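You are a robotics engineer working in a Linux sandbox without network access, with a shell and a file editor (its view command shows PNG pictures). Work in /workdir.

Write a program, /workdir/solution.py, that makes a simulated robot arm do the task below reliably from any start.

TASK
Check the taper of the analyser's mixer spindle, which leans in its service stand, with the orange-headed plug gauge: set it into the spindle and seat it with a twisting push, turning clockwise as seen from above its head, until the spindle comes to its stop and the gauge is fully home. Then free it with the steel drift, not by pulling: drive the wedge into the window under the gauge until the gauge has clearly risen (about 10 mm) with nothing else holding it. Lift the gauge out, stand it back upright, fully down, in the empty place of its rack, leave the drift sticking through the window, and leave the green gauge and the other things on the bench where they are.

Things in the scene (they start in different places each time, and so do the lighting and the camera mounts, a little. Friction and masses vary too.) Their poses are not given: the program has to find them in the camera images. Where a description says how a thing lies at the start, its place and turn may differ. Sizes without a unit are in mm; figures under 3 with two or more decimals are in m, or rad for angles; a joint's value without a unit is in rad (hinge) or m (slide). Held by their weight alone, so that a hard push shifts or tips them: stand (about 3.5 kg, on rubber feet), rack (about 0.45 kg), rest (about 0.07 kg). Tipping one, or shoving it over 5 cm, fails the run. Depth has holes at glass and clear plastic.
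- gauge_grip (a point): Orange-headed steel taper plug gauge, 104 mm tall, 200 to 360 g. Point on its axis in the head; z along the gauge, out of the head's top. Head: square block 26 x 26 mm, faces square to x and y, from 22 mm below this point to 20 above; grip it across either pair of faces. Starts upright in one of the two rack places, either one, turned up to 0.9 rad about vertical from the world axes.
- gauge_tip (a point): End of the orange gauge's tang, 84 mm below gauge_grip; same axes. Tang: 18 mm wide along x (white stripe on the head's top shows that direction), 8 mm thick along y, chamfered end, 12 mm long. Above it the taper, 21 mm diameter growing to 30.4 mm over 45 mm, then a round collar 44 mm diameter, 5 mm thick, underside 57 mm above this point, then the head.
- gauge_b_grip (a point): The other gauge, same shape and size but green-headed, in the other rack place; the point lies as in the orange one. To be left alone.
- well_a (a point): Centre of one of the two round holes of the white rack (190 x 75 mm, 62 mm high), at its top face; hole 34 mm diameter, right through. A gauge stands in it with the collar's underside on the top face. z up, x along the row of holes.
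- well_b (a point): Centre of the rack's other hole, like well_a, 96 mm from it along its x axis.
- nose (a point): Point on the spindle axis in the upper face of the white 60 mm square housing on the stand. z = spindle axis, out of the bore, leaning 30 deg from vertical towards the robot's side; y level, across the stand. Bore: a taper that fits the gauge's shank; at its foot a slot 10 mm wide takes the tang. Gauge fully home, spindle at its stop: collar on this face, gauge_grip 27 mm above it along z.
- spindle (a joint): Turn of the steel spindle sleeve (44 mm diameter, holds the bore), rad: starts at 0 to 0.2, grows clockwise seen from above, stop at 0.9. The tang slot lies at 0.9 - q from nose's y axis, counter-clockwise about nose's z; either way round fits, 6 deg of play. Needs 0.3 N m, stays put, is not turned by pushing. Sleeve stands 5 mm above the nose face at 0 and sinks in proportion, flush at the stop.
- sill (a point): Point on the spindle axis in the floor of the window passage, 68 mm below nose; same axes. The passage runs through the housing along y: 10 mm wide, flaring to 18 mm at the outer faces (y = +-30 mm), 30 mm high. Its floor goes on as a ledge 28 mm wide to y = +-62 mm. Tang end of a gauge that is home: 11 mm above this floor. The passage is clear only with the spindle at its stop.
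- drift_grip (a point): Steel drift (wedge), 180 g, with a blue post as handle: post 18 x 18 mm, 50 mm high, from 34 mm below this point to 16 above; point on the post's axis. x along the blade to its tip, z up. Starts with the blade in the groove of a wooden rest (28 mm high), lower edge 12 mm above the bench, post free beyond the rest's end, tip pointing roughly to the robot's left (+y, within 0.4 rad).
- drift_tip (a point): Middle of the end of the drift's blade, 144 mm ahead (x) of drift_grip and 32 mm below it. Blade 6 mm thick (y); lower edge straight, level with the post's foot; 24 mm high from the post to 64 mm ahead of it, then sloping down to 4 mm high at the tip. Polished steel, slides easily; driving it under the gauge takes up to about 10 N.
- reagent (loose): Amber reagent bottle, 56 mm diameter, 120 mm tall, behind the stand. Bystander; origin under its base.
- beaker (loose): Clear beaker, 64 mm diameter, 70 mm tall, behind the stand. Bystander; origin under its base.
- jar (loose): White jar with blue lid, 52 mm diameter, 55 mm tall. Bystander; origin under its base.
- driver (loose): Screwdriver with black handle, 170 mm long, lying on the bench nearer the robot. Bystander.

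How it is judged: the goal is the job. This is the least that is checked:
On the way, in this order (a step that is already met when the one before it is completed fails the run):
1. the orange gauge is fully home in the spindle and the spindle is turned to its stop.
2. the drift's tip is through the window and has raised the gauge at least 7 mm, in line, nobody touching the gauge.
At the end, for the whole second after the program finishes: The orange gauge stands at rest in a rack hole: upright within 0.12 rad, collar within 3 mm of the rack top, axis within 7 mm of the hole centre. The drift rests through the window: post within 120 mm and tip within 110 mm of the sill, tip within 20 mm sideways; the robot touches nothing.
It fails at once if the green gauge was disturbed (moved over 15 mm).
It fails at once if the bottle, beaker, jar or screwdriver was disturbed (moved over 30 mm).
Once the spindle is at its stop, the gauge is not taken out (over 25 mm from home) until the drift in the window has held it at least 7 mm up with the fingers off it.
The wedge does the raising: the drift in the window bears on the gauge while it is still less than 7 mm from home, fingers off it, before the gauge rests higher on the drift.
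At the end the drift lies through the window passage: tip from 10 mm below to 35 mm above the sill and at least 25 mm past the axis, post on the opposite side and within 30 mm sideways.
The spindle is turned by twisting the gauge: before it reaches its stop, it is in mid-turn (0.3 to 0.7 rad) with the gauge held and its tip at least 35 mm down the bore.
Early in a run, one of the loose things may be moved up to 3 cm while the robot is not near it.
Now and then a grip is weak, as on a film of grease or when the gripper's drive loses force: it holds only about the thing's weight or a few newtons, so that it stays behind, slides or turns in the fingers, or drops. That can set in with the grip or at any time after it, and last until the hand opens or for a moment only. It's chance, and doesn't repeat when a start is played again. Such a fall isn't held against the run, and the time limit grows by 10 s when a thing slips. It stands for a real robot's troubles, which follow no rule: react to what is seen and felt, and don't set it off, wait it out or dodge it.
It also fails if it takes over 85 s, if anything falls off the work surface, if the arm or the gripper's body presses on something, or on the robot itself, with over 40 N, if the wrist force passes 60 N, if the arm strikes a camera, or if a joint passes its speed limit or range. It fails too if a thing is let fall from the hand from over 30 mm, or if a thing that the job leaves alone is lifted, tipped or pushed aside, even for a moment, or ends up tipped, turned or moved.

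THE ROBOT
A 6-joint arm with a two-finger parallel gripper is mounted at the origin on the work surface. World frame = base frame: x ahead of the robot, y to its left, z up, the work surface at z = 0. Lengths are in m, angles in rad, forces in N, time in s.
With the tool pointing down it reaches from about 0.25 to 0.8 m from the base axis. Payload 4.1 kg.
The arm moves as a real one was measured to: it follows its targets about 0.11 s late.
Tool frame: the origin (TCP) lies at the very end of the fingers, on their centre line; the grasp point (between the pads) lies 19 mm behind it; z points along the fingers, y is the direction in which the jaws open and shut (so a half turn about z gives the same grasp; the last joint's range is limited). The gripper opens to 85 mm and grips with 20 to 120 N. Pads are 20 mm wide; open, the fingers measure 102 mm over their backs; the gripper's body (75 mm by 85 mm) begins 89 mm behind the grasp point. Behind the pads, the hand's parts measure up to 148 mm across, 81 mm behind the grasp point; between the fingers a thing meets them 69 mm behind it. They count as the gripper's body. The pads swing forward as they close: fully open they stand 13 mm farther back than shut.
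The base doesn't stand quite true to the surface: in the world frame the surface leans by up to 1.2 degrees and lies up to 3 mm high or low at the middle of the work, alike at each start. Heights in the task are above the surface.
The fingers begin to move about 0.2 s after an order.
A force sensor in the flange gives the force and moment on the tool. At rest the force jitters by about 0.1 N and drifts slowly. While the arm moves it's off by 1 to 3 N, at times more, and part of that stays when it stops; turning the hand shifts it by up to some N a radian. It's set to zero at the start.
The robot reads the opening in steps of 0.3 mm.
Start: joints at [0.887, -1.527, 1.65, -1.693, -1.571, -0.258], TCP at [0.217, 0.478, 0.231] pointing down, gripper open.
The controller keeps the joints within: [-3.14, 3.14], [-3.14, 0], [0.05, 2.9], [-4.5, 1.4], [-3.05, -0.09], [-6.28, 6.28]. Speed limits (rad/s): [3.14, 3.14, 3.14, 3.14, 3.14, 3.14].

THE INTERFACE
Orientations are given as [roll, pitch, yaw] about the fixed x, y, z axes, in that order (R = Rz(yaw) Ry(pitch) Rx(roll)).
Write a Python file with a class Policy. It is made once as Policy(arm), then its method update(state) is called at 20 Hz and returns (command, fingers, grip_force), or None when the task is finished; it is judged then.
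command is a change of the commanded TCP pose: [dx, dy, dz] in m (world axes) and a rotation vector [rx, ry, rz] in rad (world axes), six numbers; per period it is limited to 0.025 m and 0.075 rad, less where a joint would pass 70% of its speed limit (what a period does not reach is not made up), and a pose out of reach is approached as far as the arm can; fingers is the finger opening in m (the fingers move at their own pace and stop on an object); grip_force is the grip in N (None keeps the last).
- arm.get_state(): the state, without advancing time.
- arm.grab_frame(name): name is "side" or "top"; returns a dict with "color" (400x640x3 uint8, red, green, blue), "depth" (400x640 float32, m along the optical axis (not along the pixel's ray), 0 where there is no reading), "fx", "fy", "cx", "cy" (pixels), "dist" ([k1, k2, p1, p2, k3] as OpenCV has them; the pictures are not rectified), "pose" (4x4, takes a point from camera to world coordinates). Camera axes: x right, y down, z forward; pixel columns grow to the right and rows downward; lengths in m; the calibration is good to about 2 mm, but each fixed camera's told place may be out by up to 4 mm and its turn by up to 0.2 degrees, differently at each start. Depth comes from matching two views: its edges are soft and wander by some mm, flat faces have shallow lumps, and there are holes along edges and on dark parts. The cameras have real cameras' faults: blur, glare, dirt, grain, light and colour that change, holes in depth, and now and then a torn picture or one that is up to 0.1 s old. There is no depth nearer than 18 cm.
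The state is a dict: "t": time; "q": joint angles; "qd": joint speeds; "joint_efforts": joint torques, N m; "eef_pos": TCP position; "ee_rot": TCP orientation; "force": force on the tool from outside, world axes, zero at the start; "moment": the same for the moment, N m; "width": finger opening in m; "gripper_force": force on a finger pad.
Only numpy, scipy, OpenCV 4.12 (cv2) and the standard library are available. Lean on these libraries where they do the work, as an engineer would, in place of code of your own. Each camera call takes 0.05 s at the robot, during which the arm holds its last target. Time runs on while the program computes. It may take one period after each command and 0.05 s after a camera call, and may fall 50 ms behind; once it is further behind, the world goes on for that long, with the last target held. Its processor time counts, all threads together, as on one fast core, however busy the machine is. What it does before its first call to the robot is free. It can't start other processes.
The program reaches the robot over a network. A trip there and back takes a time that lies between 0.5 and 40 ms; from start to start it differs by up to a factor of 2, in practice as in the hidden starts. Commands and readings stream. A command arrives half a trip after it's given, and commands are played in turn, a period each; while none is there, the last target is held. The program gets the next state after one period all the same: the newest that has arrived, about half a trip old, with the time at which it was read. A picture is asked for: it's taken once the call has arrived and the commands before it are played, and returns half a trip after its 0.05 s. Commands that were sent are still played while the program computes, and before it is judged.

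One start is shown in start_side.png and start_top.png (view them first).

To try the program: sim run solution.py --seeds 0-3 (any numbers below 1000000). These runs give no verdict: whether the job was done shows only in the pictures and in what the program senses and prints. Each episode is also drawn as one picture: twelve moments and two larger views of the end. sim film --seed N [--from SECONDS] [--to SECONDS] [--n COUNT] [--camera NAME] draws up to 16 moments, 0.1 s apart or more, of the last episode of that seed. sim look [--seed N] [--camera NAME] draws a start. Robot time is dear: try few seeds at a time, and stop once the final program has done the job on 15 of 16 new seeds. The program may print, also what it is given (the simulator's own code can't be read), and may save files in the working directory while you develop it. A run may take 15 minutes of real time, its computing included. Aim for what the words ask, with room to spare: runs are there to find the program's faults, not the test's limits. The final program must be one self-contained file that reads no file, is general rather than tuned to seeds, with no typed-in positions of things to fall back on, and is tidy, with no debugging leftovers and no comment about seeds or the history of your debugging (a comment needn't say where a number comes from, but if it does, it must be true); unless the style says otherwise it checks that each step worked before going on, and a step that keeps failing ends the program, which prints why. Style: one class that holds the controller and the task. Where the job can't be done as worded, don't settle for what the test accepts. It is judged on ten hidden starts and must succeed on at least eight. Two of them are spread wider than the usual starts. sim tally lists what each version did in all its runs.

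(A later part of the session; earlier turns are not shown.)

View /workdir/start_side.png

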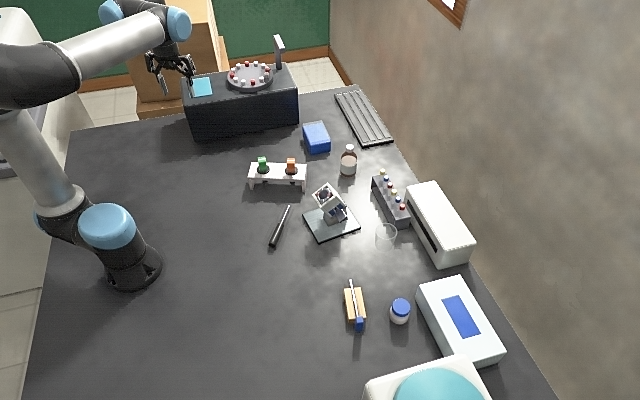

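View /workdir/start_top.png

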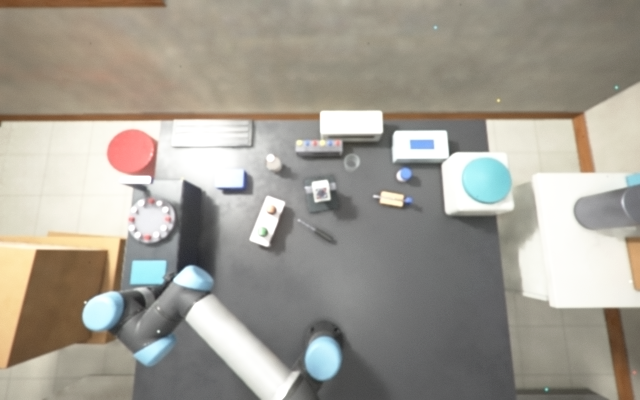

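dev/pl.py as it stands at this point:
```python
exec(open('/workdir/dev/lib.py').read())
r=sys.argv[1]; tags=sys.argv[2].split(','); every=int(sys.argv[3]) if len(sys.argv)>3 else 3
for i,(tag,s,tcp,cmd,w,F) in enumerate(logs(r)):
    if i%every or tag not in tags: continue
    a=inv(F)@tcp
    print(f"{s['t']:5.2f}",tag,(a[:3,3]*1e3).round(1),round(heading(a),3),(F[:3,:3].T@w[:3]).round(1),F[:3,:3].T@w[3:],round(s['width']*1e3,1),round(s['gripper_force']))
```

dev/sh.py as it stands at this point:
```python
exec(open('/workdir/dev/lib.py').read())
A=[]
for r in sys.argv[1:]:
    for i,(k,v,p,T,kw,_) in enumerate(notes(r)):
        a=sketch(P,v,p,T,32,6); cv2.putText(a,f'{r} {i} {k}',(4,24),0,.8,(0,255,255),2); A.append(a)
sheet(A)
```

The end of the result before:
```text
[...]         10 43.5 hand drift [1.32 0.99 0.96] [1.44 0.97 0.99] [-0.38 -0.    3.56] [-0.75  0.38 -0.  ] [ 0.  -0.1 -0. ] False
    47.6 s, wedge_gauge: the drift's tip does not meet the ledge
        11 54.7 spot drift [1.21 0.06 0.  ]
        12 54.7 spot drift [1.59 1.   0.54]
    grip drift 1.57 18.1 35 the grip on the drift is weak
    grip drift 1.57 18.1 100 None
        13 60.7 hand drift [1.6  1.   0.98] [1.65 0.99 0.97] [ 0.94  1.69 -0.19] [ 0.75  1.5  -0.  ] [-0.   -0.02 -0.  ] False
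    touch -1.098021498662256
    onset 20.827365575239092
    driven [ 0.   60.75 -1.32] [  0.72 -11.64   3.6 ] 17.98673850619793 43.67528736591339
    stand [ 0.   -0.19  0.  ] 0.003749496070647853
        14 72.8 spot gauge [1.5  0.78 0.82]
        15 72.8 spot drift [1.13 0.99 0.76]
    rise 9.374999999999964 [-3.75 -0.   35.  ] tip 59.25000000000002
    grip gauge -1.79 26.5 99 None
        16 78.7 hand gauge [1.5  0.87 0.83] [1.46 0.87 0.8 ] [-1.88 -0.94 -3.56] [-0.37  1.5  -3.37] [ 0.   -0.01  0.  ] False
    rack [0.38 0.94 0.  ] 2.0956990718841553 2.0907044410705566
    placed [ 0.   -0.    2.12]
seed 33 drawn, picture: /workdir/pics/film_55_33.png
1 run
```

```bash
cd /workdir; python3 dev/pl.py r401428 touch 3 | head -30; python3 dev/sh.py r401428 r321646; python3 dev/pl.py r623689 place 4 | head -50
```

View /workdir/pics/a.png

View /workdir/pics/film_53_31.png

```text
43.94 touch [  -0.1 -190.    -1.9] -1.571 [0.6 0.  0.8] [-0.01  0.    0.01] 13.4 100
44.09 touch [  -0.2 -190.    -7. ] -1.571 [0.4 0.1 0.6] [-0.02  0.02 -0.01] 13.4 100
44.24 touch [  -0.2 -190.   -12.9] -1.571 [ 0.1 -0.2  1. ] [-0.    0.01  0.01] 13.4 100
44.39 touch [  -0.2 -190.   -18.9] -1.571 [-0.2 -0.4  0.1] [ 0. -0. -0.] 13.4 100
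44.54 touch [  -0.2 -190.   -24.9] -1.571 [-0.2  0.   0.7] [ 0.    0.01 -0.  ] 13.4 100
44.69 touch [  -0.2 -190.   -30.9] -1.571 [0.2 0.4 0.7] [-0.02  0.01  0.01] 13.4 100
44.84 touch [  -0.2 -190.   -36.9] -1.571 [ 0.5 -0.2  1.2] [0.01 0.01 0.  ] 13.4 100
44.99 touch [  -0.3 -190.   -42.2] -1.571 [0.8 0.2 0.8] [-0.02  0.01 -0.  ] 13.4 100
45.14 touch [  -0.3 -190.   -45.6] -1.571 [0.6 0.2 0.9] [ 0.  0. -0.] 13.4 100
45.29 touch [  -0.3 -190.   -47.7] -1.571 [0.2 0.1 0.6] [-0.    0.01 -0.  ] 13.4 100
45.44 touch [  -0.3 -190.   -49.2] -1.571 [0.3 0.4 1.1] [0.01 0.01 0.  ] 13.4 100
45.59 touch [  -0.2 -190.   -50.6] -1.571 [0.3 1.  1.2] [-0.    0.01  0.01] 13.4 100
45.74 touch [  -0.2 -190.   -51.9] -1.571 [0.1 0.3 0.7] [0.01 0.02 0.01] 13.4 100
45.89 touch [  -0.3 -190.   -53.3] -1.571 [0.2 0.5 0.9] [ 0.    0.01 -0.  ] 13.4 100
46.04 touch [  -0.2 -190.   -54.6] -1.571 [0.4 1.2 0.3] [-0.   -0.01 -0.  ] 13.4 100
46.19 touch [  -0.2 -190.   -56. ] -1.571 [0.2 0.7 0.6] [ 0.   -0.    0.01] 13.4 100
46.34 touch [  -0.3 -190.   -57.3] -1.571 [0.6 0.9 0.6] [ 0.01  0.   -0.01] 13.4 100
46.49 touch [  -0.3 -190.   -58.7] -1.571 [-0.2  0.6  0.3] [0.   0.02 0.  ] 13.4 100
46.64 touch [  -0.3 -190.   -60. ] -1.571 [0.  0.1 1.1] [-0.    0.01  0.  ] 13.4 100
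46.79 touch [  -0.2 -190.   -61.4] -1.571 [-0.5  0.5  1.2] [-0.01  0.01 -0.01] 13.4 100
46.94 touch [  -0.3 -190.   -62.7] -1.571 [0.3 0.2 0.9] [ 0.01 -0.    0.  ] 13.4 100
47.09 touch [  -0.5 -191.7  -59.2] -1.571 [ 0.2  1.1 -0.8] [ 0.05  0.02 -0.  ] 13.4 100
47.24 touch [  -0.4 -197.8  -45.2] -1.571 [0.8 0.2 0.1] [ 0.02  0.01 -0.01] 13.4 100
47.39 touch [  -0.2 -206.3  -25.7] -1.571 [-0.8 -0.1 -0. ] [-0.01  0.03 -0.  ] 13.4 100
47.54 touch [  -0.1 -214.1   -7.5] -1.571 [ 0.3 -0.1  0.9] [-0.05  0.   -0.01] 13.4 100
61.07 touch [  -0.2 -190.    -1.1] -1.571 [-0.2  0.   0.1] [ 0. -0. -0.] 13.4 100
61.22 touch [  -0.2 -190.    -3.3] -1.571 [0.3 0.6 0.4] [ 0.01  0.   -0.  ] 13.4 100
61.37 touch [  -0.2 -190.    -8.9] -1.571 [0.5 0.7 0.5] [-0.    0.01 -0.01] 13.4 100
61.52 touch [  -0.2 -190.   -14.9] -1.571 [0.4 0.2 0.7] [ 0.   -0.01 -0.  ] 13.4 100
61.67 touch [  -0.2 -190.   -20.9] -1.571 [0.5 0.  0.3] [-0.01  0.02 -0.01] 13.4 100
11.78 place [  2.6  -2.6 101.6] -1.076 [ 1.3  2.3 -4.4] [ 0.56  0.31 -0.01] 18.5 100
12.34 place [  2.7  -2.6 101.2] -1.061 [ 1.4  3.  -4.6] [ 0.53  0.3  -0.03] 18.5 100
12.54 place [ 2.8 -2.2 98.8] -0.97 [ 1.3  2.  -4.6] [ 0.54  0.34 -0.01] 18.5 100
12.74 place [ 3.  -1.6 94.4] -0.809 [ 1.5  3.2 -5.1] [0.47 0.44 0.02] 18.5 100
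12.94 place [ 3.2 -1.  89. ] -0.608 [ 1.   1.8 -4.6] [ 0.38  0.54 -0.03] 18.5 100
13.14 place [ 3.4 -0.3 83.2] -0.398 [ 0.3  0.6 -4.7] [ 0.27  0.6  -0.01] 18.5 100
13.34 place [ 3.6  0.4 78.1] -0.207 [ 0.4  0.9 -4.4] [0.13 0.62 0.01] 18.5 100
13.54 place [ 3.8  0.8 74.3] -0.067 [ 0.1  0.7 -4.5] [0.05 0.66 0.01] 18.5 100
13.74 place [ 3.9  1.  72.7] -0.006 [ 0.3  0.  -4.5] [ 0.01  0.64 -0.01] 18.5 100
13.94 place [ 3.9  1.  72.6] -0.0 [ 0.3  0.4 -4.6] [ 0.02  0.65 -0.01] 18.5 100
14.14 place [ 3.9  1.1 72.3] 0.0 [-0.2  0.   0.7] [-0.01 -0.02 -0.  ] 18.5 100
14.34 place [ 3.9  1.1 69.2] 0.0 [-0.  -0.7  0.2] [ 0.01 -0.01 -0.01] 18.5 100
14.54 place [ 3.9  1.1 65.6] 0.0 [ 0.3 -0.   0.2] [-0.03 -0.    0.01] 18.5 100
14.74 place [ 3.9  1.1 62. ] 0.0 [0.7 0.1 0.1] [-0.01 -0.    0.01] 18.5 100
14.94 place [ 4.3  1.2 60. ] 0.0 [-2.  -0.6  8.6] [-0.25  0.15 -0.06] 18.5 102
15.14 place [ 3.8  1.  69.3] 0.0 [ 0.1 -0.1 -0.3] [-0.    0.02 -0.01] 18.5 100
15.34 place [ 5.5  1.2 78. ] 0.0 [-0.   0.7 -0.4] [0.01 0.08 0.01] 18.5 100
15.54 place [10.5  1.  72.8] 0.0 [-0.2  0.4 -0.9] [-0.02 -0.01  0.  ] 18.5 100
15.74 place [10.9  1.1 72.5] 0.0 [0.  0.  0.1] [ 0.01 -0.    0.  ] 18.5 100
15.94 place [10.9  1.1 71. ] 0.0 [ 0.7 -0.6  1.3] [-0.01 -0.02  0.01] 18.5 100
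16.14 place [10.9  1.1 67.4] 0.0 [ 0.4 -0.9  0.8] [ 0.   -0.01 -0.01] 18.5 100
16.34 place [10.9  1.1 63.8] 0.0 [ 1.  -0.1  1.4] [-0.   -0.01  0.02] 18.5 100
16.54 place [11.3  1.2 61. ] 0.0 [-1.2 -1.1 13.5] [-0.29 -0.14 -0.06] 18.5 102
16.74 place [10.7  1.  65.8] 0.0 [-0.5 -0.6  0.4] [-0.    0.01 -0.02] 18.5 100
16.94 place [10.6  1.2 79.3] 0.0 [1.3 0.1 1.2] [ 0.01 -0.17  0.01] 18.5 100
17.14 place [-0.1  1.1 74.2] 0.0 [-0.2 -0.6  1.1] [-0.    0.15 -0.01] 18.5 100
17.34 place [-3.1  1.1 72.6] 0.0 [-0.2 -1.   0.7] [ 0.03 -0.01 -0.04] 18.5 100
17.54 place [-3.1  1.1 72.6] 0.0 [-0.2  0.1  0.1] [-0.01 -0.    0.01] 18.5 100
17.74 place [-3.1  1.1 70.1] 0.0 [-0.1 -0.2  0.1] [-0.02  0.    0.01] 18.5 100
17.94 place [-3.1  1.1 66.5] 0.0 [ 0.1  0.8 -0.3] [-0.02  0.02  0.03] 18.5 100
18.14 place [-3.1  1.1 62.9] 0.0 [ 1.2  0.9 -0. ] [-0.02  0.    0.05] 18.5 100
18.34 place [-3.1  1.1 59.3] 0.0 [-0.   0.6  0.5] [-0.02 -0.01  0.02] 18.5 100
18.54 place [-3.2  1.2 55.7] 0.0 [-0.5  1.7  0.7] [0.38 0.3  0.1 ] 18.5 100
18.74 place [-3.4  1.4 52.1] 0.0 [0.3 1.2 1.4] [0.3  0.25 0.08] 18.5 100
18.94 place [-3.5  1.6 48.5] 0.0 [ 0.2  1.3 -0.2] [0.2  0.19 0.06] 18.5 100
19.14 place [-3.6  1.7 43.9] 0.0 [-0.3  1.2  0.3] [0.2  0.16 0.06] 18.5 100
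19.34 place [-3.7  1.7 38. ] 0.0 [-0.   1.3  1.2] [0.12 0.12 0.07] 18.5 100
19.54 place [-3.6  1.7 32. ] 0.0 [0.3 0.7 0. ] [0.02 0.04 0.02] 18.5 100
19.74 place [-3.6  1.7 26. ] 0.0 [-0.6  0.2  0.6] [-0.02 -0.03  0.02] 18.5 100
19.94 place [-3.6  1.7 20. ] 0.0 [0.6 1.4 0.6] [-0.02 -0.    0.04] 18.5 100
20.14 place [-3.7  1.7 15.8] 0.0 [ 0.4  1.3 -0. ] [-0.03  0.    0.05] 18.5 100
20.34 place [-3.6  1.7 14. ] 0.0 [0.4 0.9 1.3] [-0.02 -0.01  0.02] 18.5 100
20.54 place [-3.6  1.7 12.2] 0.0 [-0.4  0.4  0.6] [-0.03 -0.04  0.01] 18.5 100
20.74 place [-3.6  1.7 10.4] 0.0 [0.  1.2 0.4] [-0.01 -0.01  0.04] 18.5 100
20.94 place [-3.6  1.7  8.7] 0.0 [-0.1  0.5  2.3] [ 0.03 -0.2   0.02] 18.5 100
21.14 place [-3.2  1.8  8.4] -0.0 [-0.8  0.5  6.5] [-0.18 -0.02  0.03] 18.5 101
21.34 place [-3.5  1.7  8.1] 0.0 [0.6 0.8 3.2] [-0.04 -0.23  0.03] 30.8 0
21.54 place [-3.3  1.7  8.2] -0.0 [0.6 0.4 3.2] [-0.02 -0.25  0.02] 59.4 0
21.74 place [-4.1  1.6 10.6] 0.0 [0.7 0.4 2.6] [-0.02 -0.24  0.01] 59.9 0
21.94 place [-10.6   1.7  38.5] -0.0 [0.5 1.8 2.8] [-0.03 -0.24  0.03] 59.9 0
```

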